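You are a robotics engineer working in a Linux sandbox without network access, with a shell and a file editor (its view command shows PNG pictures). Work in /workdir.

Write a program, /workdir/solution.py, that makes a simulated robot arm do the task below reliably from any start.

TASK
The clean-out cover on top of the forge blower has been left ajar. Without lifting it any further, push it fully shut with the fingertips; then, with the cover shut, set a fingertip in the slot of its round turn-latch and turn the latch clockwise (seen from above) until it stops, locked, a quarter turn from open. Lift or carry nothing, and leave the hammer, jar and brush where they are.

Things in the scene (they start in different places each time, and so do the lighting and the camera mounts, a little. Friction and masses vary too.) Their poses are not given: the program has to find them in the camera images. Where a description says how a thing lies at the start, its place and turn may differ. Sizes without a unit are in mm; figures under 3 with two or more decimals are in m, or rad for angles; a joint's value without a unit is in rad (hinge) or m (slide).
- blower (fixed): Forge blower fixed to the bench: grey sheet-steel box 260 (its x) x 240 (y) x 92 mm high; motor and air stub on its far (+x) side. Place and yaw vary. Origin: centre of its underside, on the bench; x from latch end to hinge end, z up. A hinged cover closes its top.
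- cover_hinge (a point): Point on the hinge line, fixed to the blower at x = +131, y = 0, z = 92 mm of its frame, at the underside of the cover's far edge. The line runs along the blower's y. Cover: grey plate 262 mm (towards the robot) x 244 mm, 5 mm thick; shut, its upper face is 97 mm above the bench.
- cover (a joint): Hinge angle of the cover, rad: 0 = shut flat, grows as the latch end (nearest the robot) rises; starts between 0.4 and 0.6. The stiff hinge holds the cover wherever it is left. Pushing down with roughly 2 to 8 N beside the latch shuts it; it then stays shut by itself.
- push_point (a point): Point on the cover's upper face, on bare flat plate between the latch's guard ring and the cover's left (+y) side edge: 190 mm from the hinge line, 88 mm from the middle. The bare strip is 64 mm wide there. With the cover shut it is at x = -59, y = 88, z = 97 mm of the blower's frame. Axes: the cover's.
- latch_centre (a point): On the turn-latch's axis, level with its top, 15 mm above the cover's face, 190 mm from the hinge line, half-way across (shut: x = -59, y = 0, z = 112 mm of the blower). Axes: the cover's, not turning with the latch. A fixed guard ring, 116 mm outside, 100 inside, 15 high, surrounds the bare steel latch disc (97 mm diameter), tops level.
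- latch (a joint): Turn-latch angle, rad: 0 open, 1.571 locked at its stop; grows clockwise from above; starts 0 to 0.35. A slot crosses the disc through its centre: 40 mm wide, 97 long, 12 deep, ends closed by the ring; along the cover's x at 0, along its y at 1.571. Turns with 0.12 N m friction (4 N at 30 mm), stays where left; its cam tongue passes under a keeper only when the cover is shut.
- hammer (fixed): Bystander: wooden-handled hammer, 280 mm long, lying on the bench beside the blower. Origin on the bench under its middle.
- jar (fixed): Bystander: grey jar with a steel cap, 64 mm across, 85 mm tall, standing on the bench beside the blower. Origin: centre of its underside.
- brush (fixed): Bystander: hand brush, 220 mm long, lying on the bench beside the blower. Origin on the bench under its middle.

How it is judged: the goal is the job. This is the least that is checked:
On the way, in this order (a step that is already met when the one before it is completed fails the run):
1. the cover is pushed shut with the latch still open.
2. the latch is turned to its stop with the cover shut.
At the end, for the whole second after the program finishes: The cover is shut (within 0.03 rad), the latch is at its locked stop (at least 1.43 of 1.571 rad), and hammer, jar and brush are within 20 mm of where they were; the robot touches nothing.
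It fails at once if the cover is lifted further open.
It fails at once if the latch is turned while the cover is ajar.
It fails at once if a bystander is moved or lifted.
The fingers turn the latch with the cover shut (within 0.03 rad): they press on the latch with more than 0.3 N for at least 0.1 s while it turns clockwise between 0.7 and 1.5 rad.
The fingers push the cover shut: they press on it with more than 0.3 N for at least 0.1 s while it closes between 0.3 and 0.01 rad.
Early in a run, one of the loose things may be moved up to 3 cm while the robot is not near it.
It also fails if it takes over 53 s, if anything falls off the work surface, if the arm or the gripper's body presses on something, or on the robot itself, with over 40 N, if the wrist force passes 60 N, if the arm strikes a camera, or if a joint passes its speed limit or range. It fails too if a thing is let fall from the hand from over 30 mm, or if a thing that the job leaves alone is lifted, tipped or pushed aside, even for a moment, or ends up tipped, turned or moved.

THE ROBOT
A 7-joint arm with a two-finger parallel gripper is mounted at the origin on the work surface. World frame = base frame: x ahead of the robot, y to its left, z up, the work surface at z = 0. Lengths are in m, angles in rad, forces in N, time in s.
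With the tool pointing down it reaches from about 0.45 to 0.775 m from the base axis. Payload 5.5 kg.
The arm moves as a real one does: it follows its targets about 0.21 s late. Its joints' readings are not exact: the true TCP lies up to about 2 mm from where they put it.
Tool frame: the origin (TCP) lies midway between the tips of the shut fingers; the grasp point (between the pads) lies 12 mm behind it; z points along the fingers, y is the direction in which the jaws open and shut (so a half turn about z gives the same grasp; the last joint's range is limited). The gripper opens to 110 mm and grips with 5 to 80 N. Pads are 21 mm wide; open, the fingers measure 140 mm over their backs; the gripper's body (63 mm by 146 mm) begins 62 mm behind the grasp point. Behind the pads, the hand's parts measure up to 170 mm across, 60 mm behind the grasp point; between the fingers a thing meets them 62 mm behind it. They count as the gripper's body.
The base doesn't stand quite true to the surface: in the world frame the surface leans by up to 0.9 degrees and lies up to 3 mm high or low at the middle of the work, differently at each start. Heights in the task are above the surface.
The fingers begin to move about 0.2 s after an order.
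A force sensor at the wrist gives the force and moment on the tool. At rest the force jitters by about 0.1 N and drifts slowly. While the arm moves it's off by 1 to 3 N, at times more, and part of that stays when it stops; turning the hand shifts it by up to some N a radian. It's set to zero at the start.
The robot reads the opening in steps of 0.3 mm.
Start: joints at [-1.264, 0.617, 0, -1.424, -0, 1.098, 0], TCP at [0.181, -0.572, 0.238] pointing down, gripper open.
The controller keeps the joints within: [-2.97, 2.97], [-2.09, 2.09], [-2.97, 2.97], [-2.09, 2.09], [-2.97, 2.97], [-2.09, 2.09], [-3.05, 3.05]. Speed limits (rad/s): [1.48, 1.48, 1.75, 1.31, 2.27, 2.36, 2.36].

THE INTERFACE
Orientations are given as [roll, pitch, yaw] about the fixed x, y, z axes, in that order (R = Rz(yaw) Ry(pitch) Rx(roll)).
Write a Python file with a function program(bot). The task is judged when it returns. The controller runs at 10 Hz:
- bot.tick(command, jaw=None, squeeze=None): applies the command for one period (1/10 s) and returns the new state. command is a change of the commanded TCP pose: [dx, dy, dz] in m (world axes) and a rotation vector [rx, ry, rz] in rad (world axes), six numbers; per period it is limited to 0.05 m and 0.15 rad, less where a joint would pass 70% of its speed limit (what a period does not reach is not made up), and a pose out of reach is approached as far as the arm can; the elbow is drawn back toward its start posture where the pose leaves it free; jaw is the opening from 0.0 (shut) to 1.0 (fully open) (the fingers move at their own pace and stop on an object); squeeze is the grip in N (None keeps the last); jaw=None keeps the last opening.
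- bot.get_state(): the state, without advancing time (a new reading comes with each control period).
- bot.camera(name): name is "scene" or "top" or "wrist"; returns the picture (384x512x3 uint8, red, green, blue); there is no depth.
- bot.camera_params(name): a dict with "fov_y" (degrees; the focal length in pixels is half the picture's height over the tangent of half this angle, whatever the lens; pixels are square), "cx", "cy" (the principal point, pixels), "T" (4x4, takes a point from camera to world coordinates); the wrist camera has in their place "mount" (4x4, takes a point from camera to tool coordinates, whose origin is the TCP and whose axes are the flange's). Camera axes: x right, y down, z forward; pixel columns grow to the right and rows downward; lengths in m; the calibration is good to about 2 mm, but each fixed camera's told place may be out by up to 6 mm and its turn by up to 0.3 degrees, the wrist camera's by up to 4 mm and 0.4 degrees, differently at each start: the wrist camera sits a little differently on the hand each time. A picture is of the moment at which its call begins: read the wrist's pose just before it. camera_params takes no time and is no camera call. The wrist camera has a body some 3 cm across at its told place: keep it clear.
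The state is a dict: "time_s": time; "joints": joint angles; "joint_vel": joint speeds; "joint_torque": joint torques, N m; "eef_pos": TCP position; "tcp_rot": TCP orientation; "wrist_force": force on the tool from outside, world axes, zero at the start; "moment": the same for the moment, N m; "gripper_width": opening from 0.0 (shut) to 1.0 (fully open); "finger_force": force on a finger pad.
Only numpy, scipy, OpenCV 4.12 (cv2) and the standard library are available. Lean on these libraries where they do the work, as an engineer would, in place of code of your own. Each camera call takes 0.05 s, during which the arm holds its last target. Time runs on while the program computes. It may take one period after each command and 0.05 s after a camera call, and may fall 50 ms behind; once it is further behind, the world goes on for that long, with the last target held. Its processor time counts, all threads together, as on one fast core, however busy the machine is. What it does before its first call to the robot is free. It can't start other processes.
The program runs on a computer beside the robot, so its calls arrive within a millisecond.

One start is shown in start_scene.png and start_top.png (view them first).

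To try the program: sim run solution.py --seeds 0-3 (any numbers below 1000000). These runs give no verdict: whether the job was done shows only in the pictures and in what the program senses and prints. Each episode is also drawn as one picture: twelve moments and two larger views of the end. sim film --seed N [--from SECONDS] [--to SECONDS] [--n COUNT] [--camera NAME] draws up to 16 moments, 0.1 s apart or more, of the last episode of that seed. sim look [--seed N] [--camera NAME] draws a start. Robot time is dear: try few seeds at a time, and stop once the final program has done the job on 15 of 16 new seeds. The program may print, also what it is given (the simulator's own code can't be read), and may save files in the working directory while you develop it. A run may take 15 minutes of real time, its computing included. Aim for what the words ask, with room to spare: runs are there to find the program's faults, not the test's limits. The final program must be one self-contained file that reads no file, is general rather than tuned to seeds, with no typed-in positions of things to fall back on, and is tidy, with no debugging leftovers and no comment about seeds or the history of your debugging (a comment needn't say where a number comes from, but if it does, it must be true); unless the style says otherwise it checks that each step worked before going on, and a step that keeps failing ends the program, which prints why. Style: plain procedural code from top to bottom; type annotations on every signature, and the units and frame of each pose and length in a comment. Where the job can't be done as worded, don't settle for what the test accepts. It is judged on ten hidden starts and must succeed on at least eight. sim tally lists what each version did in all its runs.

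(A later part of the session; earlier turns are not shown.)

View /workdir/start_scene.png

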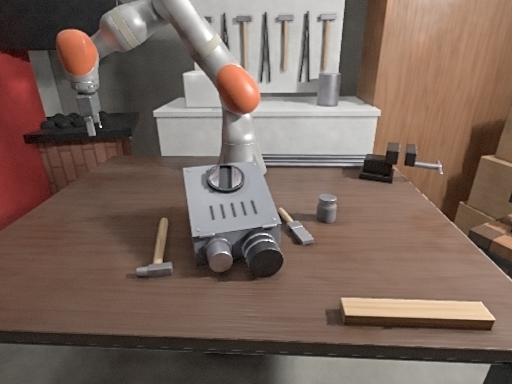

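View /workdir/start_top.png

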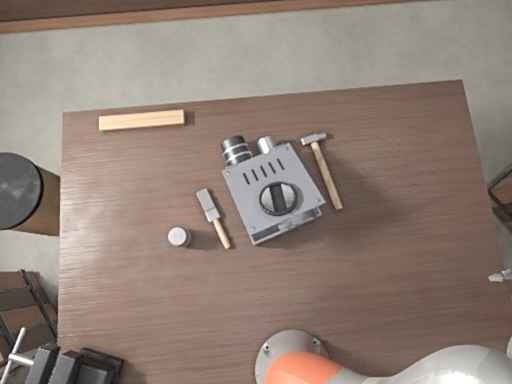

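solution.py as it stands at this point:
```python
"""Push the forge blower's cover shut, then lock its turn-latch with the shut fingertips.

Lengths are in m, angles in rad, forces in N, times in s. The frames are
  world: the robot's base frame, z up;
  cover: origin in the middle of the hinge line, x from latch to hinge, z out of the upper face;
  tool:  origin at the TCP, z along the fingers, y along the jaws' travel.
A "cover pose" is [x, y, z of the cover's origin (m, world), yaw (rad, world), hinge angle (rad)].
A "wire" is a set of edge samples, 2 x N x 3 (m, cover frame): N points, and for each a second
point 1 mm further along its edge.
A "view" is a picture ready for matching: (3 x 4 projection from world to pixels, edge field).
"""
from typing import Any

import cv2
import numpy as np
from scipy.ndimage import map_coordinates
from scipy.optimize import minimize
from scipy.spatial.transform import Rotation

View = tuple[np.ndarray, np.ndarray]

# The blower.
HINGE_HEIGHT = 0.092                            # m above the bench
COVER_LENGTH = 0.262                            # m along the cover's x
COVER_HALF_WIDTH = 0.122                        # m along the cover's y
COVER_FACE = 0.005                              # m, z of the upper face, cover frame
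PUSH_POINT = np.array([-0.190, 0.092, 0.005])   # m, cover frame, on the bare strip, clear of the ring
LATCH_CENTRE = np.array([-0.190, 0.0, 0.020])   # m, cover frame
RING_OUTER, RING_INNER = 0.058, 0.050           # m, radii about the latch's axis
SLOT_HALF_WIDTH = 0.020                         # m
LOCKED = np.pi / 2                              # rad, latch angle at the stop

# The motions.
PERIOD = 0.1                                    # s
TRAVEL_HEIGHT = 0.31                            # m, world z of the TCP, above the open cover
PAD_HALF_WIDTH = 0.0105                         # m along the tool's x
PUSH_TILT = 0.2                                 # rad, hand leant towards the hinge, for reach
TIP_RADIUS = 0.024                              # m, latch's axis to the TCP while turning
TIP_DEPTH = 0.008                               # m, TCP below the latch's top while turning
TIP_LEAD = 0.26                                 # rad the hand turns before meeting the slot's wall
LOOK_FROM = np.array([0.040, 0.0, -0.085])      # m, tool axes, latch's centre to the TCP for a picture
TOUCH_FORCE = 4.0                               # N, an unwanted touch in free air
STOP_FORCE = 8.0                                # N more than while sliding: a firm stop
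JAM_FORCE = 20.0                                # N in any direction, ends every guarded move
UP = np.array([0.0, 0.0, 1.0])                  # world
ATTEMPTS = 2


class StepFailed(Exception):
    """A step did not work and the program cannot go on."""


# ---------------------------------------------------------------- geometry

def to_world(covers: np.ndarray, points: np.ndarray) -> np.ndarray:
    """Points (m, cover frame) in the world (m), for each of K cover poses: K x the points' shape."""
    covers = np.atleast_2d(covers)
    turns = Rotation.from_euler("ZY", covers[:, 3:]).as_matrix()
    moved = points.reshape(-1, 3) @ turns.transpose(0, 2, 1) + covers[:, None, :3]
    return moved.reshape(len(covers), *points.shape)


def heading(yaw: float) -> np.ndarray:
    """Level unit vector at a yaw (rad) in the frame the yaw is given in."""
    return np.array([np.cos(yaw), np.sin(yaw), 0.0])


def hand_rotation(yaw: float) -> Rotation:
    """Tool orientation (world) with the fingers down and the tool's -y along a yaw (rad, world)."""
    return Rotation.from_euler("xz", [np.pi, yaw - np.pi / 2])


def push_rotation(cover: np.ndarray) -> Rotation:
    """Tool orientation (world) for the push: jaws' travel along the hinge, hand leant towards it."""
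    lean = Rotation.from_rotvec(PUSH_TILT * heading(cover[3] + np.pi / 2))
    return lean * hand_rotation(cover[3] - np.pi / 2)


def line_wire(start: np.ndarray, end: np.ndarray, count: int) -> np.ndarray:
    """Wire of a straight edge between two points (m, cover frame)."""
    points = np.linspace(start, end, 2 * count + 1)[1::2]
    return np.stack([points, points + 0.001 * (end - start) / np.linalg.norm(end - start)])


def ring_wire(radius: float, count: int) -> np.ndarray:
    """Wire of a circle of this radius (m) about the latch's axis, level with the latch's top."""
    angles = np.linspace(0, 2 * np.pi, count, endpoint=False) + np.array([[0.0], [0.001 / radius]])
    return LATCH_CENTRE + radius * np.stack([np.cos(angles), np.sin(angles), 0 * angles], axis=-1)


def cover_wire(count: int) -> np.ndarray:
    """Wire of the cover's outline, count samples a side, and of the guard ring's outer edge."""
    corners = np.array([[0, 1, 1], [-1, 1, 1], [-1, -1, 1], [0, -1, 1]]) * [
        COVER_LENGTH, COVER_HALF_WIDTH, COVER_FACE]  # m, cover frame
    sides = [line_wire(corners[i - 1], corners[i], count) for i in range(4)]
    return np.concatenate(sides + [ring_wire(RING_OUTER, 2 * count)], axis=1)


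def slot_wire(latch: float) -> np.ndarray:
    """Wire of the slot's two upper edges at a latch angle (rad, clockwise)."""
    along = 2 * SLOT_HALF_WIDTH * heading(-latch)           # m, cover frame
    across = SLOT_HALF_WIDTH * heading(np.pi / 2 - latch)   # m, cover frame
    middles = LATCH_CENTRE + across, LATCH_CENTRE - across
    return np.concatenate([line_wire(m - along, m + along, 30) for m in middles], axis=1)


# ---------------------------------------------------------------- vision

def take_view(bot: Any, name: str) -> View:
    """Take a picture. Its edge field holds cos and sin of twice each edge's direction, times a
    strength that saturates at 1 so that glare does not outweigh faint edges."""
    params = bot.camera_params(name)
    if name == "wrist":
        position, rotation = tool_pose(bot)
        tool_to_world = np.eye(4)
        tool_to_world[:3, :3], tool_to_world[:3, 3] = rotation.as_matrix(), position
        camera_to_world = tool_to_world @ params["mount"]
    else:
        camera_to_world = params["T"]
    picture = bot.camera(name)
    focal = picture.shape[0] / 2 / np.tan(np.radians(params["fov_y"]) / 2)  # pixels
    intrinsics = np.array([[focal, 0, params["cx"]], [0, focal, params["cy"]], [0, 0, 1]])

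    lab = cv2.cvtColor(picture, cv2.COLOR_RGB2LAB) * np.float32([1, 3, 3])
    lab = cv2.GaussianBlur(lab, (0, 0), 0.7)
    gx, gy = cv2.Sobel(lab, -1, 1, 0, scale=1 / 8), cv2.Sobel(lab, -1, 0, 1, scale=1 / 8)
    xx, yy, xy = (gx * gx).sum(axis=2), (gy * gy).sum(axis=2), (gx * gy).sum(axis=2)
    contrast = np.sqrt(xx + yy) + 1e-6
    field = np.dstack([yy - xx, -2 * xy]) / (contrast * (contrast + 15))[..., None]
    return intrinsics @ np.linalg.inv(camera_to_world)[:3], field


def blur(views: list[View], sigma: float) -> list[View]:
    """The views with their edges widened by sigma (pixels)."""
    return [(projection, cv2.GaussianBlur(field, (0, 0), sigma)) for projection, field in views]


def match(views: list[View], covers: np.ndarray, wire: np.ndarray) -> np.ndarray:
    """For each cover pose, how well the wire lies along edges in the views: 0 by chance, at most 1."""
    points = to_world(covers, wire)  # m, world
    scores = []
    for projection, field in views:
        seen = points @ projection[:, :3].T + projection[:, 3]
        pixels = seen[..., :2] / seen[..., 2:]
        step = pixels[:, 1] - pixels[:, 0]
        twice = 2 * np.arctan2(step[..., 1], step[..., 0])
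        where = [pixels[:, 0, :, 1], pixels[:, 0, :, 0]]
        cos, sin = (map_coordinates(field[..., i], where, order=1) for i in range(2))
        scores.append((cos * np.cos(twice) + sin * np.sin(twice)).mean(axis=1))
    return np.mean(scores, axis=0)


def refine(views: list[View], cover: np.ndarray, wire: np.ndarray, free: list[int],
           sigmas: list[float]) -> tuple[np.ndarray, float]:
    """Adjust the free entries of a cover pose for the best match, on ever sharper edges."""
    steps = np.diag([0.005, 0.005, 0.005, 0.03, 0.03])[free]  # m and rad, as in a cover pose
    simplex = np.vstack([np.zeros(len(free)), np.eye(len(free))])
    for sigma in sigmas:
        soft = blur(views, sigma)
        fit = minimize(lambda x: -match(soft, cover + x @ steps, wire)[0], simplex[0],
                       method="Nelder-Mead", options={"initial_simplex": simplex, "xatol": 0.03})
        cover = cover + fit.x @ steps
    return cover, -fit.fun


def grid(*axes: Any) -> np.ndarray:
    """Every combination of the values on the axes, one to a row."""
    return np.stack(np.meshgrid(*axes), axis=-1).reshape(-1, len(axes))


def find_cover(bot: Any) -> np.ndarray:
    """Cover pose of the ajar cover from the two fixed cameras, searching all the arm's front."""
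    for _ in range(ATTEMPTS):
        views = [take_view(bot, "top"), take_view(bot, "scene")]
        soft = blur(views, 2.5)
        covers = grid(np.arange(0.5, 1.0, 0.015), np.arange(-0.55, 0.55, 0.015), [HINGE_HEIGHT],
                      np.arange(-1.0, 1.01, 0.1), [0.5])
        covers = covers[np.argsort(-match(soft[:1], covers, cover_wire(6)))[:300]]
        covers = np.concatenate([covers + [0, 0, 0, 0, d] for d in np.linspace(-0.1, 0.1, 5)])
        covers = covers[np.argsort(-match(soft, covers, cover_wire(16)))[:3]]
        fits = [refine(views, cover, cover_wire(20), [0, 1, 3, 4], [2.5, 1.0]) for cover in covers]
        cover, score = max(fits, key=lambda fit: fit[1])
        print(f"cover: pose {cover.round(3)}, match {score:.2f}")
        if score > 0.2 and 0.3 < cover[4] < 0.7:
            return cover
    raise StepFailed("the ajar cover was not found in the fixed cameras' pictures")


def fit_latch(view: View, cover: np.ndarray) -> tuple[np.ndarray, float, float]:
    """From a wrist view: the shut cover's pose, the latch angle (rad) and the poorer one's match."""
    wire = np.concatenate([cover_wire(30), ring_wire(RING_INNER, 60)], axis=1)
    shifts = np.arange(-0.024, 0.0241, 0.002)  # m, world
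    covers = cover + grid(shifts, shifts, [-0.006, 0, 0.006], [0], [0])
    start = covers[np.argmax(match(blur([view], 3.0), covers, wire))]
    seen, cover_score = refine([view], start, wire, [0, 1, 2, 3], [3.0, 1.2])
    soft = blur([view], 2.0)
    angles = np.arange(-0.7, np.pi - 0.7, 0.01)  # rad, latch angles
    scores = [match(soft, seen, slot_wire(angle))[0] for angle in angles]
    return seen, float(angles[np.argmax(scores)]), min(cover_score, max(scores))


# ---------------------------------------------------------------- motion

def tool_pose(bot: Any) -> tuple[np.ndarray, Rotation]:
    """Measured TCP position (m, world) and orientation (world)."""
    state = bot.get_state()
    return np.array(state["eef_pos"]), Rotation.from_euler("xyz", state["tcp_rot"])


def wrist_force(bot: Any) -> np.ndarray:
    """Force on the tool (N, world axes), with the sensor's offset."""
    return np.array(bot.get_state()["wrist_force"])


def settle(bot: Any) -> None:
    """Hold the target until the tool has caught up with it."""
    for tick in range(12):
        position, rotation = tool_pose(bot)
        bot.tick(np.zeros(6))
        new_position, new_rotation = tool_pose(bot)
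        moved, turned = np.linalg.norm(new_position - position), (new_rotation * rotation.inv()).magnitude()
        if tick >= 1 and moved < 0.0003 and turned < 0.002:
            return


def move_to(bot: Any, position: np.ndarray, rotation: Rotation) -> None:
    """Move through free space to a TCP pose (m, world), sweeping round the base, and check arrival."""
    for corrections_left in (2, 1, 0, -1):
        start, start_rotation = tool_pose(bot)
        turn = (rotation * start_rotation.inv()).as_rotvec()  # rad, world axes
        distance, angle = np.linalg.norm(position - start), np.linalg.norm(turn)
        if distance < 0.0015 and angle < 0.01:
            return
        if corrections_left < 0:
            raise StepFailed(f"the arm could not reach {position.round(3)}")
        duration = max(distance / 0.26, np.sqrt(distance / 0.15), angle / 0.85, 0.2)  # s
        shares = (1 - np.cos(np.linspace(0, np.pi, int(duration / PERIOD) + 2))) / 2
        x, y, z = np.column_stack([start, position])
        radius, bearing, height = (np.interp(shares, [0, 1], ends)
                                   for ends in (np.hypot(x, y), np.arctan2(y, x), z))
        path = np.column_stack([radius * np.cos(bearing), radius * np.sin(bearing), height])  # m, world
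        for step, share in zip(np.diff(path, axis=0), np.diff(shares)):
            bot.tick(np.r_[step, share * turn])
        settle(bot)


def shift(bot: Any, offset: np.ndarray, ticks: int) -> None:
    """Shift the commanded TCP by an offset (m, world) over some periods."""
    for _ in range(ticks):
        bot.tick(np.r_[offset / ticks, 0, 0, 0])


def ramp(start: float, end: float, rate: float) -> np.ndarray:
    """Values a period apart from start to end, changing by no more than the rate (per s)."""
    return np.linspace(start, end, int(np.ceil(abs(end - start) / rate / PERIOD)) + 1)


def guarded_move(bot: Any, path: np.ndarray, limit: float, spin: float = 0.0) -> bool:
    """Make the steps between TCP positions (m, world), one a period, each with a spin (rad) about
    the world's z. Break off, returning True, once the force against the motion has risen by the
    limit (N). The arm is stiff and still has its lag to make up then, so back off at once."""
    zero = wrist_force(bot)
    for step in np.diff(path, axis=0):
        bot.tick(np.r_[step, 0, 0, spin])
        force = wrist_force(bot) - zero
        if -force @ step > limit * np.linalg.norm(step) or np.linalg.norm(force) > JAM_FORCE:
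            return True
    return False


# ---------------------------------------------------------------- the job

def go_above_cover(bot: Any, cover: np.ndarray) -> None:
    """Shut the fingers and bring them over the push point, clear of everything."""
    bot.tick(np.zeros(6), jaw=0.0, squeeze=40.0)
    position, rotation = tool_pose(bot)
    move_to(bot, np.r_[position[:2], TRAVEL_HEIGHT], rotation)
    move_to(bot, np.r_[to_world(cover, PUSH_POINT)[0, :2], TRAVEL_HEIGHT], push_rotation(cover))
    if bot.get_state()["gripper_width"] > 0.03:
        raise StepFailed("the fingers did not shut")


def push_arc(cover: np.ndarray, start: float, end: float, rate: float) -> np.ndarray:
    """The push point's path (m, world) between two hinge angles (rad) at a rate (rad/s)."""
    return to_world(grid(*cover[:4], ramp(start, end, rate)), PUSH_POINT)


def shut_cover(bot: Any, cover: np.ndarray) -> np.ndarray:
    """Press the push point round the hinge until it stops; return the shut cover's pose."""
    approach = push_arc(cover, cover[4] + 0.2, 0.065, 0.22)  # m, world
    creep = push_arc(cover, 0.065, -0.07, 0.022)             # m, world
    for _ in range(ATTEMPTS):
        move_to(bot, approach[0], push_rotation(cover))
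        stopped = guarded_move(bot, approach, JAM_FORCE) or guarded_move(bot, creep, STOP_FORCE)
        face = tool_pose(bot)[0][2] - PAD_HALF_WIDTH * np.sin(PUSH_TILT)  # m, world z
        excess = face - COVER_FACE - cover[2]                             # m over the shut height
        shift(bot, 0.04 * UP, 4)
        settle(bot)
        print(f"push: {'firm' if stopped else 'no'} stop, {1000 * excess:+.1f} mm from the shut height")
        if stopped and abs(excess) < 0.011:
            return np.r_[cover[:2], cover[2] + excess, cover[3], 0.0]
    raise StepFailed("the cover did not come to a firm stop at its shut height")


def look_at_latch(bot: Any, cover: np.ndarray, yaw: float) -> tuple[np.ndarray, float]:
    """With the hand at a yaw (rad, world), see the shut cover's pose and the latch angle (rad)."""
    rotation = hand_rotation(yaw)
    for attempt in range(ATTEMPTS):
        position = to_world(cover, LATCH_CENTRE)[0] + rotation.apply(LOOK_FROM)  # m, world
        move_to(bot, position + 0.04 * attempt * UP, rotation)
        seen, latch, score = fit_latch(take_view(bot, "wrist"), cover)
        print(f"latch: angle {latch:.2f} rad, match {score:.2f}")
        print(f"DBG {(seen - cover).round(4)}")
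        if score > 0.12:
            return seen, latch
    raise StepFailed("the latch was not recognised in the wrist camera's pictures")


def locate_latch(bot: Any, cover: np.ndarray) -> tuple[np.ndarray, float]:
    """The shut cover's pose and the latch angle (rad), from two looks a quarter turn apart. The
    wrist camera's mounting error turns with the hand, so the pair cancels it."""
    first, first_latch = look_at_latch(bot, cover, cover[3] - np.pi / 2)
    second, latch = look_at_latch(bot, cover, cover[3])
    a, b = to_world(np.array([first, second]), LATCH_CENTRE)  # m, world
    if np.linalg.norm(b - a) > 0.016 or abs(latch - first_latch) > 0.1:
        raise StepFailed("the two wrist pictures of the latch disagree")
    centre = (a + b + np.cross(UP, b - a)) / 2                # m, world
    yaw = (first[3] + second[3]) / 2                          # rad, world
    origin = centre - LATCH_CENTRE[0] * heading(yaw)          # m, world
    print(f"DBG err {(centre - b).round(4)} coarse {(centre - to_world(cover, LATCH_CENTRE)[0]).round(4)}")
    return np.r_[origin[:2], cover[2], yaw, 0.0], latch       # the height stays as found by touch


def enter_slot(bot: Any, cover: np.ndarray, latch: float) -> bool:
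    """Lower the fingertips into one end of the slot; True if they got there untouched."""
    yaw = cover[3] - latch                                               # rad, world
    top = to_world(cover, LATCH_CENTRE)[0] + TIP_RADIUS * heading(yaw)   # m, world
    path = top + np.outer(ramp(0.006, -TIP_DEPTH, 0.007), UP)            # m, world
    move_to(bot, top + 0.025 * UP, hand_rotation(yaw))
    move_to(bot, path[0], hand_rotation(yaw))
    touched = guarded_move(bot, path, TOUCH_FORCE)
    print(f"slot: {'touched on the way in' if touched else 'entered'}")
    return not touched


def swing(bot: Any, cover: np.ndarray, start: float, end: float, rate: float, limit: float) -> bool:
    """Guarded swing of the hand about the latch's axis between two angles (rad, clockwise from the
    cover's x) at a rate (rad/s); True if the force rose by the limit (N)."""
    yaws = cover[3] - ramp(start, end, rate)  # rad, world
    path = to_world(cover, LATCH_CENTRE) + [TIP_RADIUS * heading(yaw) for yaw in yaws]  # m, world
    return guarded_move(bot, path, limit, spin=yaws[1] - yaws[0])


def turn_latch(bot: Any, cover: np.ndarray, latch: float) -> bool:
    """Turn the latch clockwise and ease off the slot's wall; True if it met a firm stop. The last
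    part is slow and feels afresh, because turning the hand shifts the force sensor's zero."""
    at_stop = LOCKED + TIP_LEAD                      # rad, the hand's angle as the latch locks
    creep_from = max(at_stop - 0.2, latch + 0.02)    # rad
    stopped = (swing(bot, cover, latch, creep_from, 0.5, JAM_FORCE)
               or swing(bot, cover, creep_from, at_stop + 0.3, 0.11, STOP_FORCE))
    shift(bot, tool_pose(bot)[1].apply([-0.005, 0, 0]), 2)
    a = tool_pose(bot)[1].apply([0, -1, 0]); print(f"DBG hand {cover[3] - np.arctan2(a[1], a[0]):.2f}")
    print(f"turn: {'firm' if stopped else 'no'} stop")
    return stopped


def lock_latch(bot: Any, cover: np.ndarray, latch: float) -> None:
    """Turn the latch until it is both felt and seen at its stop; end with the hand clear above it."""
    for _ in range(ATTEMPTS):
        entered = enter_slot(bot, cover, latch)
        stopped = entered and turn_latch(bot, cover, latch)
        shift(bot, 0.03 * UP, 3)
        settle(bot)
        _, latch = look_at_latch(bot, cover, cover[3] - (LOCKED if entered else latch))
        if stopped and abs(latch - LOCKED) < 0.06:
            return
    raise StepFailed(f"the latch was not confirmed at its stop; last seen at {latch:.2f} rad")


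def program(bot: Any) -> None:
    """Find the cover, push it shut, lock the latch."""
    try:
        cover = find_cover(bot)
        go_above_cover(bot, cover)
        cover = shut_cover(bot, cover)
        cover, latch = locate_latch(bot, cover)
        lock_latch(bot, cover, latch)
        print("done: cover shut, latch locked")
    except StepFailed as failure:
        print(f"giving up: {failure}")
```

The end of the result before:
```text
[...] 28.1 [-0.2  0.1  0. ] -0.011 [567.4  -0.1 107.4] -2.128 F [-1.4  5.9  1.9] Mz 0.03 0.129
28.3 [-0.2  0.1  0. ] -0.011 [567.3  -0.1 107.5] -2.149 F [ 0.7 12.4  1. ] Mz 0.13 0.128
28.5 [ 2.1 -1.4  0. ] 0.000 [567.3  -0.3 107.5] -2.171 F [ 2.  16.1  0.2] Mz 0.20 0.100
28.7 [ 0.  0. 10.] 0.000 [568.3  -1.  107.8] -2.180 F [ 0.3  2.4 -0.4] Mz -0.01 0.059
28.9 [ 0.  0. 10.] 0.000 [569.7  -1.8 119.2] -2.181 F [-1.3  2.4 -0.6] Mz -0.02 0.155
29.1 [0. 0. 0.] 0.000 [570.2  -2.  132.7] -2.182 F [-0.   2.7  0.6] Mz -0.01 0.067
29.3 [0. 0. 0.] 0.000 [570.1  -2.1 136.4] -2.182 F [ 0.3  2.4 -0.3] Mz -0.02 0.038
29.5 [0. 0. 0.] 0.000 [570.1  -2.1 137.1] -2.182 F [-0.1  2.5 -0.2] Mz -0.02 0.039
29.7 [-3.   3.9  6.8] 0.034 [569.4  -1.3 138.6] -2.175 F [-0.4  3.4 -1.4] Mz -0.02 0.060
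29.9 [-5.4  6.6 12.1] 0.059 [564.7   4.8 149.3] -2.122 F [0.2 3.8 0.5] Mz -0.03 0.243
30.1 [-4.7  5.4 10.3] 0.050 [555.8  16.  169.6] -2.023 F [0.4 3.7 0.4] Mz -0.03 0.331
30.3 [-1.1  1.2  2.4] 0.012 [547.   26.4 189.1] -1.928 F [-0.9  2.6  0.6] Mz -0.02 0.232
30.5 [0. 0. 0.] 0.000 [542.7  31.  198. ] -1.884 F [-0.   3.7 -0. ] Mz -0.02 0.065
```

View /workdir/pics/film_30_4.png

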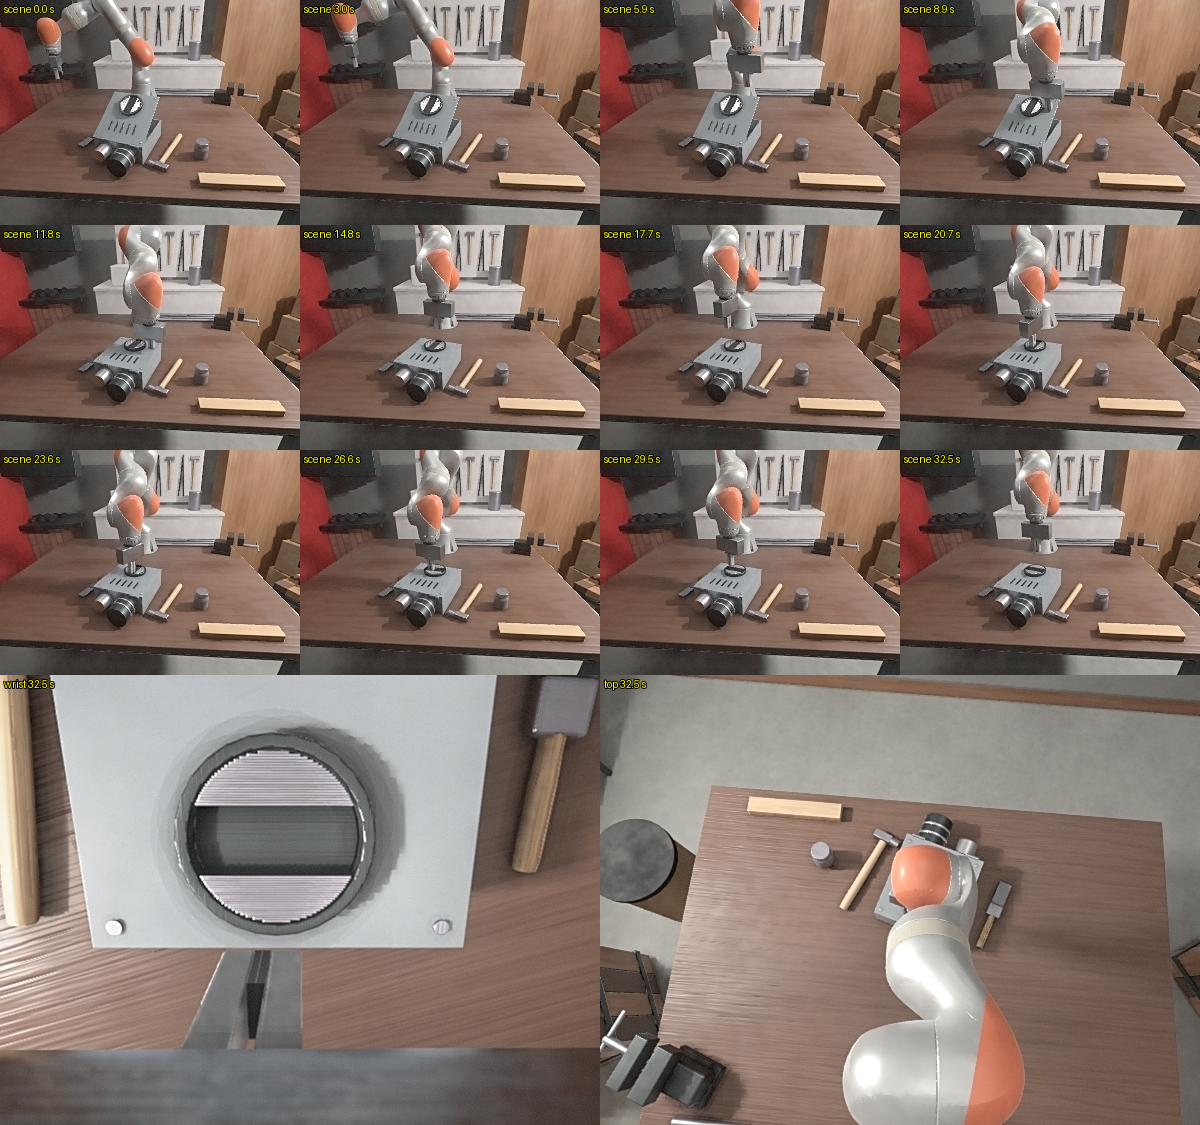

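```bash
cd /workdir; python3 - <<'E'
s=open('solution.py').read()
s=''.join(l for l in s.splitlines(True) if 'DBG' not in l)
def rep(a,b):
    global s
    assert a in s,a
    s=s.replace(a,b)
rep('''    approach = push_arc(cover, cover[4] + 0.2, 0.065, 0.22)  # m, world
    creep = push_arc(cover, 0.065, -0.07, 0.022)             # m, world
''','''    creep_from = 0.075                                            # rad, hinge angle
    approach = push_arc(cover, cover[4] + 0.2, creep_from, 0.22)  # m, world
    creep = push_arc(cover, creep_from, -0.07, 0.022)             # m, world
''')
a=s.index('def move_to'); b=s.index('def shift')
s=s[:a]+'''def pose_error(bot: Any, position: np.ndarray, rotation: Rotation) -> tuple[float, float]:
    """How far the tool is from a TCP pose (m, world): distance (m) and angle (rad)."""
    now, now_rotation = tool_pose(bot)
    return float(np.linalg.norm(position - now)), float((rotation * now_rotation.inv()).magnitude())


def settle(bot: Any) -> None:
    """Hold the target until the tool has caught up with it."""
    for tick in range(12):
        before = tool_pose(bot)  # m, world
        bot.tick(np.zeros(6))
        moved, turned = pose_error(bot, *before)
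        if tick >= 1 and moved < 0.0003 and turned < 0.002:
            return


def move_to(bot: Any, position: np.ndarray, rotation: Rotation) -> None:
    """Move through free space to a TCP pose (m, world), sweeping round the base, and check arrival."""
    distance, angle = pose_error(bot, position, rotation)
    for _ in range(3):
        start, start_rotation = tool_pose(bot)                # m, world
        turn = (rotation * start_rotation.inv()).as_rotvec()  # rad, world axes
        duration = max(distance / 0.26, np.sqrt(distance / 0.15), angle / 0.85, 0.2)  # s
        shares = (1 - np.cos(np.linspace(0, np.pi, int(duration / PERIOD) + 2))) / 2
        x, y, z = np.column_stack([start, position])
        radius, bearing, height = (np.interp(shares, [0, 1], ends)
                                   for ends in (np.hypot(x, y), np.arctan2(y, x), z))
        path = np.column_stack([radius * np.cos(bearing), radius * np.sin(bearing), height])  # m, world
        for step, share in zip(np.diff(path, axis=0), np.diff(shares)):
            bot.tick(np.r_[step, share * turn])
        settle(bot)
        distance, angle = pose_error(bot, position, rotation)
        if distance < 0.0015 and angle < 0.01:
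            return
    raise StepFailed(f"the arm could not reach {position.round(3)}")


'''+s[b:]
a=s.index('def settle'); b=s.index('def pose_error'); s=s[:a]+s[b:]
a=s.index('    first, first_latch ='); b=s.index('def enter_slot')
s=s[:a]+'''    for _ in range(ATTEMPTS):
        first, first_latch = look_at_latch(bot, cover, cover[3] - np.pi / 2)
        second, latch = look_at_latch(bot, cover, cover[3])
        a, b = to_world(np.array([first, second]), LATCH_CENTRE)  # m, world
        centre = (a + b + np.cross(UP, b - a)) / 2                # m, world
        yaw = (first[3] + second[3]) / 2                          # rad, world
        origin = centre - LATCH_CENTRE[0] * heading(yaw)          # m, world
        if np.linalg.norm(b - a) < 0.016 and abs(latch - first_latch) < 0.1:
            return np.r_[origin[:2], cover[2], yaw, 0.0], latch   # the height stays as found by touch
    raise StepFailed("the two wrist pictures of the latch keep disagreeing")


'''+s[b:]
rep('''    position, rotation = tool_pose(bot)
    move_to(bot, np.r_[position[:2]''','''    position, rotation = tool_pose(bot)  # m, world
    move_to(bot, np.r_[position[:2]''')
rep('''        position, rotation = tool_pose(bot)
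        tool_to''','''        position, rotation = tool_pose(bot)  # m, world
        tool_to''')
rep("    shift(bot, tool_pose(bot)[1].apply([-0.005, 0, 0]), 2)\n","    away = tool_pose(bot)[1].apply([-0.005, 0, 0])   # m, world, back from the slot's wall\n    shift(bot, away, 2)\n")
rep("        shift(bot, 0.04 * UP, 4)\n","        shift(bot, CLEARANCE * UP, 4)\n")
rep("        shift(bot, 0.03 * UP, 3)\n","        shift(bot, CLEARANCE * UP, 4)\n")
rep("position + 0.04 * attempt * UP","position + attempt * CLEARANCE * UP")
rep("top + 0.025 * UP, hand_rotation(yaw))","top + CLEARANCE / 2 * UP, hand_rotation(yaw))")
rep("PAD_HALF_WIDTH = 0.0105 ","CLEARANCE = 0.04                                # m along the world's z, a lift out of harm's way\nPAD_HALF_WIDTH = 0.0105 ")
rep('''        covers = grid(np.arange(0.5, 1.0''','''        # Candidate cover poses (m and rad, world), sifted first in the top view alone.
        covers = grid(np.arange(0.5, 1.0''')
rep("searching all the arm's front","searching the bench in front of the arm")
rep("and the poorer one's match","and the worse of their matches")
open('solution.py','w').write(s)
E
cat solution.py; sim run solution.py --seeds 100-103
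```

```text
"""Push the forge blower's cover shut, then lock its turn-latch with the shut fingertips.

Lengths are in m, angles in rad, forces in N, times in s. The frames are
  world: the robot's base frame, z up;
  cover: origin in the middle of the hinge line, x from latch to hinge, z out of the upper face;
  tool:  origin at the TCP, z along the fingers, y along the jaws' travel.
A "cover pose" is [x, y, z of the cover's origin (m, world), yaw (rad, world), hinge angle (rad)].
A "wire" is a set of edge samples, 2 x N x 3 (m, cover frame): N points, and for each a second
point 1 mm further along its edge.
A "view" is a picture ready for matching: (3 x 4 projection from world to pixels, edge field).
"""
from typing import Any

import cv2
import numpy as np
from scipy.ndimage import map_coordinates
from scipy.optimize import minimize
from scipy.spatial.transform import Rotation

View = tuple[np.ndarray, np.ndarray]

# The blower.
HINGE_HEIGHT = 0.092                            # m above the bench
COVER_LENGTH = 0.262                            # m along the cover's x
COVER_HALF_WIDTH = 0.122                        # m along the cover's y
COVER_FACE = 0.005                              # m, z of the upper face, cover frame
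PUSH_POINT = np.array([-0.190, 0.092, 0.005])   # m, cover frame, on the bare strip, clear of the ring
LATCH_CENTRE = np.array([-0.190, 0.0, 0.020])   # m, cover frame
RING_OUTER, RING_INNER = 0.058, 0.050           # m, radii about the latch's axis
SLOT_HALF_WIDTH = 0.020                         # m
LOCKED = np.pi / 2                              # rad, latch angle at the stop

# The motions.
PERIOD = 0.1                                    # s
TRAVEL_HEIGHT = 0.31                            # m, world z of the TCP, above the open cover
CLEARANCE = 0.04                                # m along the world's z, a lift out of harm's way
PAD_HALF_WIDTH = 0.0105                         # m along the tool's x
PUSH_TILT = 0.2                                 # rad, hand leant towards the hinge, for reach
TIP_RADIUS = 0.024                              # m, latch's axis to the TCP while turning
TIP_DEPTH = 0.008                               # m, TCP below the latch's top while turning
TIP_LEAD = 0.26                                 # rad the hand turns before meeting the slot's wall
LOOK_FROM = np.array([0.040, 0.0, -0.085])      # m, tool axes, latch's centre to the TCP for a picture
TOUCH_FORCE = 4.0                               # N, an unwanted touch in free air
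STOP_FORCE = 8.0                                # N more than while sliding: a firm stop
JAM_FORCE = 20.0                                # N in any direction, ends every guarded move
UP = np.array([0.0, 0.0, 1.0])                  # world
ATTEMPTS = 2


class StepFailed(Exception):
    """A step did not work and the program cannot go on."""


# ---------------------------------------------------------------- geometry

def to_world(covers: np.ndarray, points: np.ndarray) -> np.ndarray:
    """Points (m, cover frame) in the world (m), for each of K cover poses: K x the points' shape."""
    covers = np.atleast_2d(covers)
    turns = Rotation.from_euler("ZY", covers[:, 3:]).as_matrix()
    moved = points.reshape(-1, 3) @ turns.transpose(0, 2, 1) + covers[:, None, :3]
    return moved.reshape(len(covers), *points.shape)


def heading(yaw: float) -> np.ndarray:
    """Level unit vector at a yaw (rad) in the frame the yaw is given in."""
    return np.array([np.cos(yaw), np.sin(yaw), 0.0])


def hand_rotation(yaw: float) -> Rotation:
    """Tool orientation (world) with the fingers down and the tool's -y along a yaw (rad, world)."""
    return Rotation.from_euler("xz", [np.pi, yaw - np.pi / 2])


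def push_rotation(cover: np.ndarray) -> Rotation:
    """Tool orientation (world) for the push: jaws' travel along the hinge, hand leant towards it."""
    lean = Rotation.from_rotvec(PUSH_TILT * heading(cover[3] + np.pi / 2))
    return lean * hand_rotation(cover[3] - np.pi / 2)


def line_wire(start: np.ndarray, end: np.ndarray, count: int) -> np.ndarray:
    """Wire of a straight edge between two points (m, cover frame)."""
    points = np.linspace(start, end, 2 * count + 1)[1::2]
    return np.stack([points, points + 0.001 * (end - start) / np.linalg.norm(end - start)])


def ring_wire(radius: float, count: int) -> np.ndarray:
    """Wire of a circle of this radius (m) about the latch's axis, level with the latch's top."""
    angles = np.linspace(0, 2 * np.pi, count, endpoint=False) + np.array([[0.0], [0.001 / radius]])
    return LATCH_CENTRE + radius * np.stack([np.cos(angles), np.sin(angles), 0 * angles], axis=-1)


def cover_wire(count: int) -> np.ndarray:
    """Wire of the cover's outline, count samples a side, and of the guard ring's outer edge."""
    corners = np.array([[0, 1, 1], [-1, 1, 1], [-1, -1, 1], [0, -1, 1]]) * [
        COVER_LENGTH, COVER_HALF_WIDTH, COVER_FACE]  # m, cover frame
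    sides = [line_wire(corners[i - 1], corners[i], count) for i in range(4)]
    return np.concatenate(sides + [ring_wire(RING_OUTER, 2 * count)], axis=1)


def slot_wire(latch: float) -> np.ndarray:
    """Wire of the slot's two upper edges at a latch angle (rad, clockwise)."""
    along = 2 * SLOT_HALF_WIDTH * heading(-latch)           # m, cover frame
    across = SLOT_HALF_WIDTH * heading(np.pi / 2 - latch)   # m, cover frame
    middles = LATCH_CENTRE + across, LATCH_CENTRE - across
    return np.concatenate([line_wire(m - along, m + along, 30) for m in middles], axis=1)


# ---------------------------------------------------------------- vision

def take_view(bot: Any, name: str) -> View:
    """Take a picture. Its edge field holds cos and sin of twice each edge's direction, times a
    strength that saturates at 1 so that glare does not outweigh faint edges."""
    params = bot.camera_params(name)
    if name == "wrist":
        position, rotation = tool_pose(bot)  # m, world
        tool_to_world = np.eye(4)
        tool_to_world[:3, :3], tool_to_world[:3, 3] = rotation.as_matrix(), position
        camera_to_world = tool_to_world @ params["mount"]
    else:
        camera_to_world = params["T"]
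    picture = bot.camera(name)
    focal = picture.shape[0] / 2 / np.tan(np.radians(params["fov_y"]) / 2)  # pixels
    intrinsics = np.array([[focal, 0, params["cx"]], [0, focal, params["cy"]], [0, 0, 1]])

    lab = cv2.cvtColor(picture, cv2.COLOR_RGB2LAB) * np.float32([1, 3, 3])
    lab = cv2.GaussianBlur(lab, (0, 0), 0.7)
    gx, gy = cv2.Sobel(lab, -1, 1, 0, scale=1 / 8), cv2.Sobel(lab, -1, 0, 1, scale=1 / 8)
    xx, yy, xy = (gx * gx).sum(axis=2), (gy * gy).sum(axis=2), (gx * gy).sum(axis=2)
    contrast = np.sqrt(xx + yy) + 1e-6
    field = np.dstack([yy - xx, -2 * xy]) / (contrast * (contrast + 15))[..., None]
    return intrinsics @ np.linalg.inv(camera_to_world)[:3], field


def blur(views: list[View], sigma: float) -> list[View]:
    """The views with their edges widened by sigma (pixels)."""
    return [(projection, cv2.GaussianBlur(field, (0, 0), sigma)) for projection, field in views]


def match(views: list[View], covers: np.ndarray, wire: np.ndarray) -> np.ndarray:
    """For each cover pose, how well the wire lies along edges in the views: 0 by chance, at most 1."""
    points = to_world(covers, wire)  # m, world
    scores = []
    for projection, field in views:
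        seen = points @ projection[:, :3].T + projection[:, 3]
        pixels = seen[..., :2] / seen[..., 2:]
        step = pixels[:, 1] - pixels[:, 0]
        twice = 2 * np.arctan2(step[..., 1], step[..., 0])
        where = [pixels[:, 0, :, 1], pixels[:, 0, :, 0]]
        cos, sin = (map_coordinates(field[..., i], where, order=1) for i in range(2))
        scores.append((cos * np.cos(twice) + sin * np.sin(twice)).mean(axis=1))
    return np.mean(scores, axis=0)


def refine(views: list[View], cover: np.ndarray, wire: np.ndarray, free: list[int],
           sigmas: list[float]) -> tuple[np.ndarray, float]:
    """Adjust the free entries of a cover pose for the best match, on ever sharper edges."""
    steps = np.diag([0.005, 0.005, 0.005, 0.03, 0.03])[free]  # m and rad, as in a cover pose
    simplex = np.vstack([np.zeros(len(free)), np.eye(len(free))])
    for sigma in sigmas:
        soft = blur(views, sigma)
        fit = minimize(lambda x: -match(soft, cover + x @ steps, wire)[0], simplex[0],
                       method="Nelder-Mead", options={"initial_simplex": simplex, "xatol": 0.03})
        cover = cover + fit.x @ steps
    return cover, -fit.fun


def grid(*axes: Any) -> np.ndarray:
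    """Every combination of the values on the axes, one to a row."""
    return np.stack(np.meshgrid(*axes), axis=-1).reshape(-1, len(axes))


def find_cover(bot: Any) -> np.ndarray:
    """Cover pose of the ajar cover from the two fixed cameras, searching the bench in front of the arm."""
    for _ in range(ATTEMPTS):
        views = [take_view(bot, "top"), take_view(bot, "scene")]
        soft = blur(views, 2.5)
        # Candidate cover poses (m and rad, world), sifted first in the top view alone.
        covers = grid(np.arange(0.5, 1.0, 0.015), np.arange(-0.55, 0.55, 0.015), [HINGE_HEIGHT],
                      np.arange(-1.0, 1.01, 0.1), [0.5])
        covers = covers[np.argsort(-match(soft[:1], covers, cover_wire(6)))[:300]]
        covers = np.concatenate([covers + [0, 0, 0, 0, d] for d in np.linspace(-0.1, 0.1, 5)])
        covers = covers[np.argsort(-match(soft, covers, cover_wire(16)))[:3]]
        fits = [refine(views, cover, cover_wire(20), [0, 1, 3, 4], [2.5, 1.0]) for cover in covers]
        cover, score = max(fits, key=lambda fit: fit[1])
        print(f"cover: pose {cover.round(3)}, match {score:.2f}")
        if score > 0.2 and 0.3 < cover[4] < 0.7:
            return cover
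    raise StepFailed("the ajar cover was not found in the fixed cameras' pictures")


def fit_latch(view: View, cover: np.ndarray) -> tuple[np.ndarray, float, float]:
    """From a wrist view: the shut cover's pose, the latch angle (rad) and the worse of their matches."""
    wire = np.concatenate([cover_wire(30), ring_wire(RING_INNER, 60)], axis=1)
    shifts = np.arange(-0.024, 0.0241, 0.002)  # m, world
    covers = cover + grid(shifts, shifts, [-0.006, 0, 0.006], [0], [0])
    start = covers[np.argmax(match(blur([view], 3.0), covers, wire))]
    seen, cover_score = refine([view], start, wire, [0, 1, 2, 3], [3.0, 1.2])
    soft = blur([view], 2.0)
    angles = np.arange(-0.7, np.pi - 0.7, 0.01)  # rad, latch angles
    scores = [match(soft, seen, slot_wire(angle))[0] for angle in angles]
    return seen, float(angles[np.argmax(scores)]), min(cover_score, max(scores))


# ---------------------------------------------------------------- motion

def tool_pose(bot: Any) -> tuple[np.ndarray, Rotation]:
    """Measured TCP position (m, world) and orientation (world)."""
    state = bot.get_state()
    return np.array(state["eef_pos"]), Rotation.from_euler("xyz", state["tcp_rot"])


def wrist_force(bot: Any) -> np.ndarray:
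    """Force on the tool (N, world axes), with the sensor's offset."""
    return np.array(bot.get_state()["wrist_force"])


def pose_error(bot: Any, position: np.ndarray, rotation: Rotation) -> tuple[float, float]:
    """How far the tool is from a TCP pose (m, world): distance (m) and angle (rad)."""
    now, now_rotation = tool_pose(bot)
    return float(np.linalg.norm(position - now)), float((rotation * now_rotation.inv()).magnitude())


def settle(bot: Any) -> None:
    """Hold the target until the tool has caught up with it."""
    for tick in range(12):
        before = tool_pose(bot)  # m, world
        bot.tick(np.zeros(6))
        moved, turned = pose_error(bot, *before)
        if tick >= 1 and moved < 0.0003 and turned < 0.002:
            return


def move_to(bot: Any, position: np.ndarray, rotation: Rotation) -> None:
    """Move through free space to a TCP pose (m, world), sweeping round the base, and check arrival."""
    distance, angle = pose_error(bot, position, rotation)
    for _ in range(3):
        start, start_rotation = tool_pose(bot)                # m, world
        turn = (rotation * start_rotation.inv()).as_rotvec()  # rad, world axes
        duration = max(distance / 0.26, np.sqrt(distance / 0.15), angle / 0.85, 0.2)  # s
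        shares = (1 - np.cos(np.linspace(0, np.pi, int(duration / PERIOD) + 2))) / 2
        x, y, z = np.column_stack([start, position])
        radius, bearing, height = (np.interp(shares, [0, 1], ends)
                                   for ends in (np.hypot(x, y), np.arctan2(y, x), z))
        path = np.column_stack([radius * np.cos(bearing), radius * np.sin(bearing), height])  # m, world
        for step, share in zip(np.diff(path, axis=0), np.diff(shares)):
            bot.tick(np.r_[step, share * turn])
        settle(bot)
        distance, angle = pose_error(bot, position, rotation)
        if distance < 0.0015 and angle < 0.01:
            return
    raise StepFailed(f"the arm could not reach {position.round(3)}")


def shift(bot: Any, offset: np.ndarray, ticks: int) -> None:
    """Shift the commanded TCP by an offset (m, world) over some periods."""
    for _ in range(ticks):
        bot.tick(np.r_[offset / ticks, 0, 0, 0])


def ramp(start: float, end: float, rate: float) -> np.ndarray:
    """Values a period apart from start to end, changing by no more than the rate (per s)."""
    return np.linspace(start, end, int(np.ceil(abs(end - start) / rate / PERIOD)) + 1)


def guarded_move(bot: Any, path: np.ndarray, limit: float, spin: float = 0.0) -> bool:
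    """Make the steps between TCP positions (m, world), one a period, each with a spin (rad) about
    the world's z. Break off, returning True, once the force against the motion has risen by the
    limit (N). The arm is stiff and still has its lag to make up then, so back off at once."""
    zero = wrist_force(bot)
    for step in np.diff(path, axis=0):
        bot.tick(np.r_[step, 0, 0, spin])
        force = wrist_force(bot) - zero
        if -force @ step > limit * np.linalg.norm(step) or np.linalg.norm(force) > JAM_FORCE:
            return True
    return False


# ---------------------------------------------------------------- the job

def go_above_cover(bot: Any, cover: np.ndarray) -> None:
    """Shut the fingers and bring them over the push point, clear of everything."""
    bot.tick(np.zeros(6), jaw=0.0, squeeze=40.0)
    position, rotation = tool_pose(bot)  # m, world
    move_to(bot, np.r_[position[:2], TRAVEL_HEIGHT], rotation)
    move_to(bot, np.r_[to_world(cover, PUSH_POINT)[0, :2], TRAVEL_HEIGHT], push_rotation(cover))
    if bot.get_state()["gripper_width"] > 0.03:
        raise StepFailed("the fingers did not shut")


def push_arc(cover: np.ndarray, start: float, end: float, rate: float) -> np.ndarray:
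    """The push point's path (m, world) between two hinge angles (rad) at a rate (rad/s)."""
    return to_world(grid(*cover[:4], ramp(start, end, rate)), PUSH_POINT)


def shut_cover(bot: Any, cover: np.ndarray) -> np.ndarray:
    """Press the push point round the hinge until it stops; return the shut cover's pose."""
    creep_from = 0.075                                            # rad, hinge angle
    approach = push_arc(cover, cover[4] + 0.2, creep_from, 0.22)  # m, world
    creep = push_arc(cover, creep_from, -0.07, 0.022)             # m, world
    for _ in range(ATTEMPTS):
        move_to(bot, approach[0], push_rotation(cover))
        stopped = guarded_move(bot, approach, JAM_FORCE) or guarded_move(bot, creep, STOP_FORCE)
        face = tool_pose(bot)[0][2] - PAD_HALF_WIDTH * np.sin(PUSH_TILT)  # m, world z
        excess = face - COVER_FACE - cover[2]                             # m over the shut height
        shift(bot, CLEARANCE * UP, 4)
        settle(bot)
        print(f"push: {'firm' if stopped else 'no'} stop, {1000 * excess:+.1f} mm from the shut height")
        if stopped and abs(excess) < 0.011:
            return np.r_[cover[:2], cover[2] + excess, cover[3], 0.0]
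    raise StepFailed("the cover did not come to a firm stop at its shut height")


def look_at_latch(bot: Any, cover: np.ndarray, yaw: float) -> tuple[np.ndarray, float]:
    """With the hand at a yaw (rad, world), see the shut cover's pose and the latch angle (rad)."""
    rotation = hand_rotation(yaw)
    for attempt in range(ATTEMPTS):
        position = to_world(cover, LATCH_CENTRE)[0] + rotation.apply(LOOK_FROM)  # m, world
        move_to(bot, position + attempt * CLEARANCE * UP, rotation)
        seen, latch, score = fit_latch(take_view(bot, "wrist"), cover)
        print(f"latch: angle {latch:.2f} rad, match {score:.2f}")
        if score > 0.12:
            return seen, latch
    raise StepFailed("the latch was not recognised in the wrist camera's pictures")


def locate_latch(bot: Any, cover: np.ndarray) -> tuple[np.ndarray, float]:
    """The shut cover's pose and the latch angle (rad), from two looks a quarter turn apart. The
    wrist camera's mounting error turns with the hand, so the pair cancels it."""
    for _ in range(ATTEMPTS):
        first, first_latch = look_at_latch(bot, cover, cover[3] - np.pi / 2)
        second, latch = look_at_latch(bot, cover, cover[3])
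        a, b = to_world(np.array([first, second]), LATCH_CENTRE)  # m, world
        centre = (a + b + np.cross(UP, b - a)) / 2                # m, world
        yaw = (first[3] + second[3]) / 2                          # rad, world
        origin = centre - LATCH_CENTRE[0] * heading(yaw)          # m, world
        if np.linalg.norm(b - a) < 0.016 and abs(latch - first_latch) < 0.1:
            return np.r_[origin[:2], cover[2], yaw, 0.0], latch   # the height stays as found by touch
    raise StepFailed("the two wrist pictures of the latch keep disagreeing")


def enter_slot(bot: Any, cover: np.ndarray, latch: float) -> bool:
    """Lower the fingertips into one end of the slot; True if they got there untouched."""
    yaw = cover[3] - latch                                               # rad, world
    top = to_world(cover, LATCH_CENTRE)[0] + TIP_RADIUS * heading(yaw)   # m, world
    path = top + np.outer(ramp(0.006, -TIP_DEPTH, 0.007), UP)            # m, world
    move_to(bot, top + CLEARANCE / 2 * UP, hand_rotation(yaw))
    move_to(bot, path[0], hand_rotation(yaw))
    touched = guarded_move(bot, path, TOUCH_FORCE)
    print(f"slot: {'touched on the way in' if touched else 'entered'}")
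    return not touched


def swing(bot: Any, cover: np.ndarray, start: float, end: float, rate: float, limit: float) -> bool:
    """Guarded swing of the hand about the latch's axis between two angles (rad, clockwise from the
    cover's x) at a rate (rad/s); True if the force rose by the limit (N)."""
    yaws = cover[3] - ramp(start, end, rate)  # rad, world
    path = to_world(cover, LATCH_CENTRE) + [TIP_RADIUS * heading(yaw) for yaw in yaws]  # m, world
    return guarded_move(bot, path, limit, spin=yaws[1] - yaws[0])


def turn_latch(bot: Any, cover: np.ndarray, latch: float) -> bool:
    """Turn the latch clockwise and ease off the slot's wall; True if it met a firm stop. The last
    part is slow and feels afresh, because turning the hand shifts the force sensor's zero."""
    at_stop = LOCKED + TIP_LEAD                      # rad, the hand's angle as the latch locks
    creep_from = max(at_stop - 0.2, latch + 0.02)    # rad
    stopped = (swing(bot, cover, latch, creep_from, 0.5, JAM_FORCE)
               or swing(bot, cover, creep_from, at_stop + 0.3, 0.11, STOP_FORCE))
    away = tool_pose(bot)[1].apply([-0.005, 0, 0])   # m, world, back from the slot's wall
    shift(bot, away, 2)
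    print(f"turn: {'firm' if stopped else 'no'} stop")
    return stopped


def lock_latch(bot: Any, cover: np.ndarray, latch: float) -> None:
    """Turn the latch until it is both felt and seen at its stop; end with the hand clear above it."""
    for _ in range(ATTEMPTS):
        entered = enter_slot(bot, cover, latch)
        stopped = entered and turn_latch(bot, cover, latch)
        shift(bot, CLEARANCE * UP, 4)
        settle(bot)
        _, latch = look_at_latch(bot, cover, cover[3] - (LOCKED if entered else latch))
        if stopped and abs(latch - LOCKED) < 0.06:
            return
    raise StepFailed(f"the latch was not confirmed at its stop; last seen at {latch:.2f} rad")


def program(bot: Any) -> None:
    """Find the cover, push it shut, lock the latch."""
    try:
        cover = find_cover(bot)
        go_above_cover(bot, cover)
        cover = shut_cover(bot, cover)
        cover, latch = locate_latch(bot, cover)
        lock_latch(bot, cover, latch)
        print("done: cover shut, latch locked")
    except StepFailed as failure:
        print(f"giving up: {failure}")
seed 100: ran (32.26 s, 1.61 s of it while the program computed)
  peaks (forces smoothed over 0.04 s; joint_speed as a share of its limit): {'wrist_N': 13.37, 'joint_speed': 0.52}
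  printed:
    cover: pose [ 0.711 -0.061  0.092 -0.471  0.492], match 0.38
    push: firm stop, -0.1 mm from the shut height
    latch: angle 0.27 rad, match 0.32
    latch: angle 0.27 rad, match 0.30
    slot: entered
    turn: firm stop
    latch: angle 1.57 rad, match 0.30
    done: cover shut, latch locked
seed 101: ran (32.17 s, 1.32 s of it while the program computed)
  peaks (forces smoothed over 0.04 s; joint_speed as a share of its limit): {'wrist_N': 15.5, 'joint_speed': 0.51}
  printed:
    cover: pose [ 0.719 -0.155  0.092 -0.173  0.454], match 0.45
    push: firm stop, -0.8 mm from the shut height
    latch: angle 0.23 rad, match 0.35
    latch: angle 0.23 rad, match 0.32
    slot: entered
    turn: firm stop
    latch: angle 1.57 rad, match 0.35
    done: cover shut, latch locked
seed 102: ran (32.56 s, 1.51 s of it while the program computed)
  peaks (forces smoothed over 0.04 s; joint_speed as a share of its limit): {'wrist_N': 14.52, 'joint_speed': 0.52}
  printed:
    cover: pose [ 0.696 -0.104  0.092 -0.399  0.517], match 0.40
    push: firm stop, -1.3 mm from the shut height
    latch: angle 0.26 rad, match 0.34
    latch: angle 0.25 rad, match 0.35
    slot: entered
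    turn: firm stop
    latch: angle 1.58 rad, match 0.34
    done: cover shut, latch locked
seed 103: ran (32.47 s, 1.22 s of it while the program computed)
  peaks (forces smoothed over 0.04 s; joint_speed as a share of its limit): {'wrist_N': 14.16, 'joint_speed': 0.5}
  printed:
    cover: pose [ 0.673 -0.142  0.092 -0.012  0.542], match 0.32
    push: firm stop, -2.6 mm from the shut height
    latch: angle 0.22 rad, match 0.32
    latch: angle 0.23 rad, match 0.30
    slot: entered
    turn: firm stop
    latch: angle 1.57 rad, match 0.34
    done: cover shut, latch locked
seed 100 drawn, picture: /workdir/pics/film_34_100.png
seed 101 drawn, picture: /workdir/pics/film_34_101.png
seed 102 drawn, picture: /workdir/pics/film_34_102.png
seed 103 drawn, picture: /workdir/pics/film_34_103.png
4 run
```

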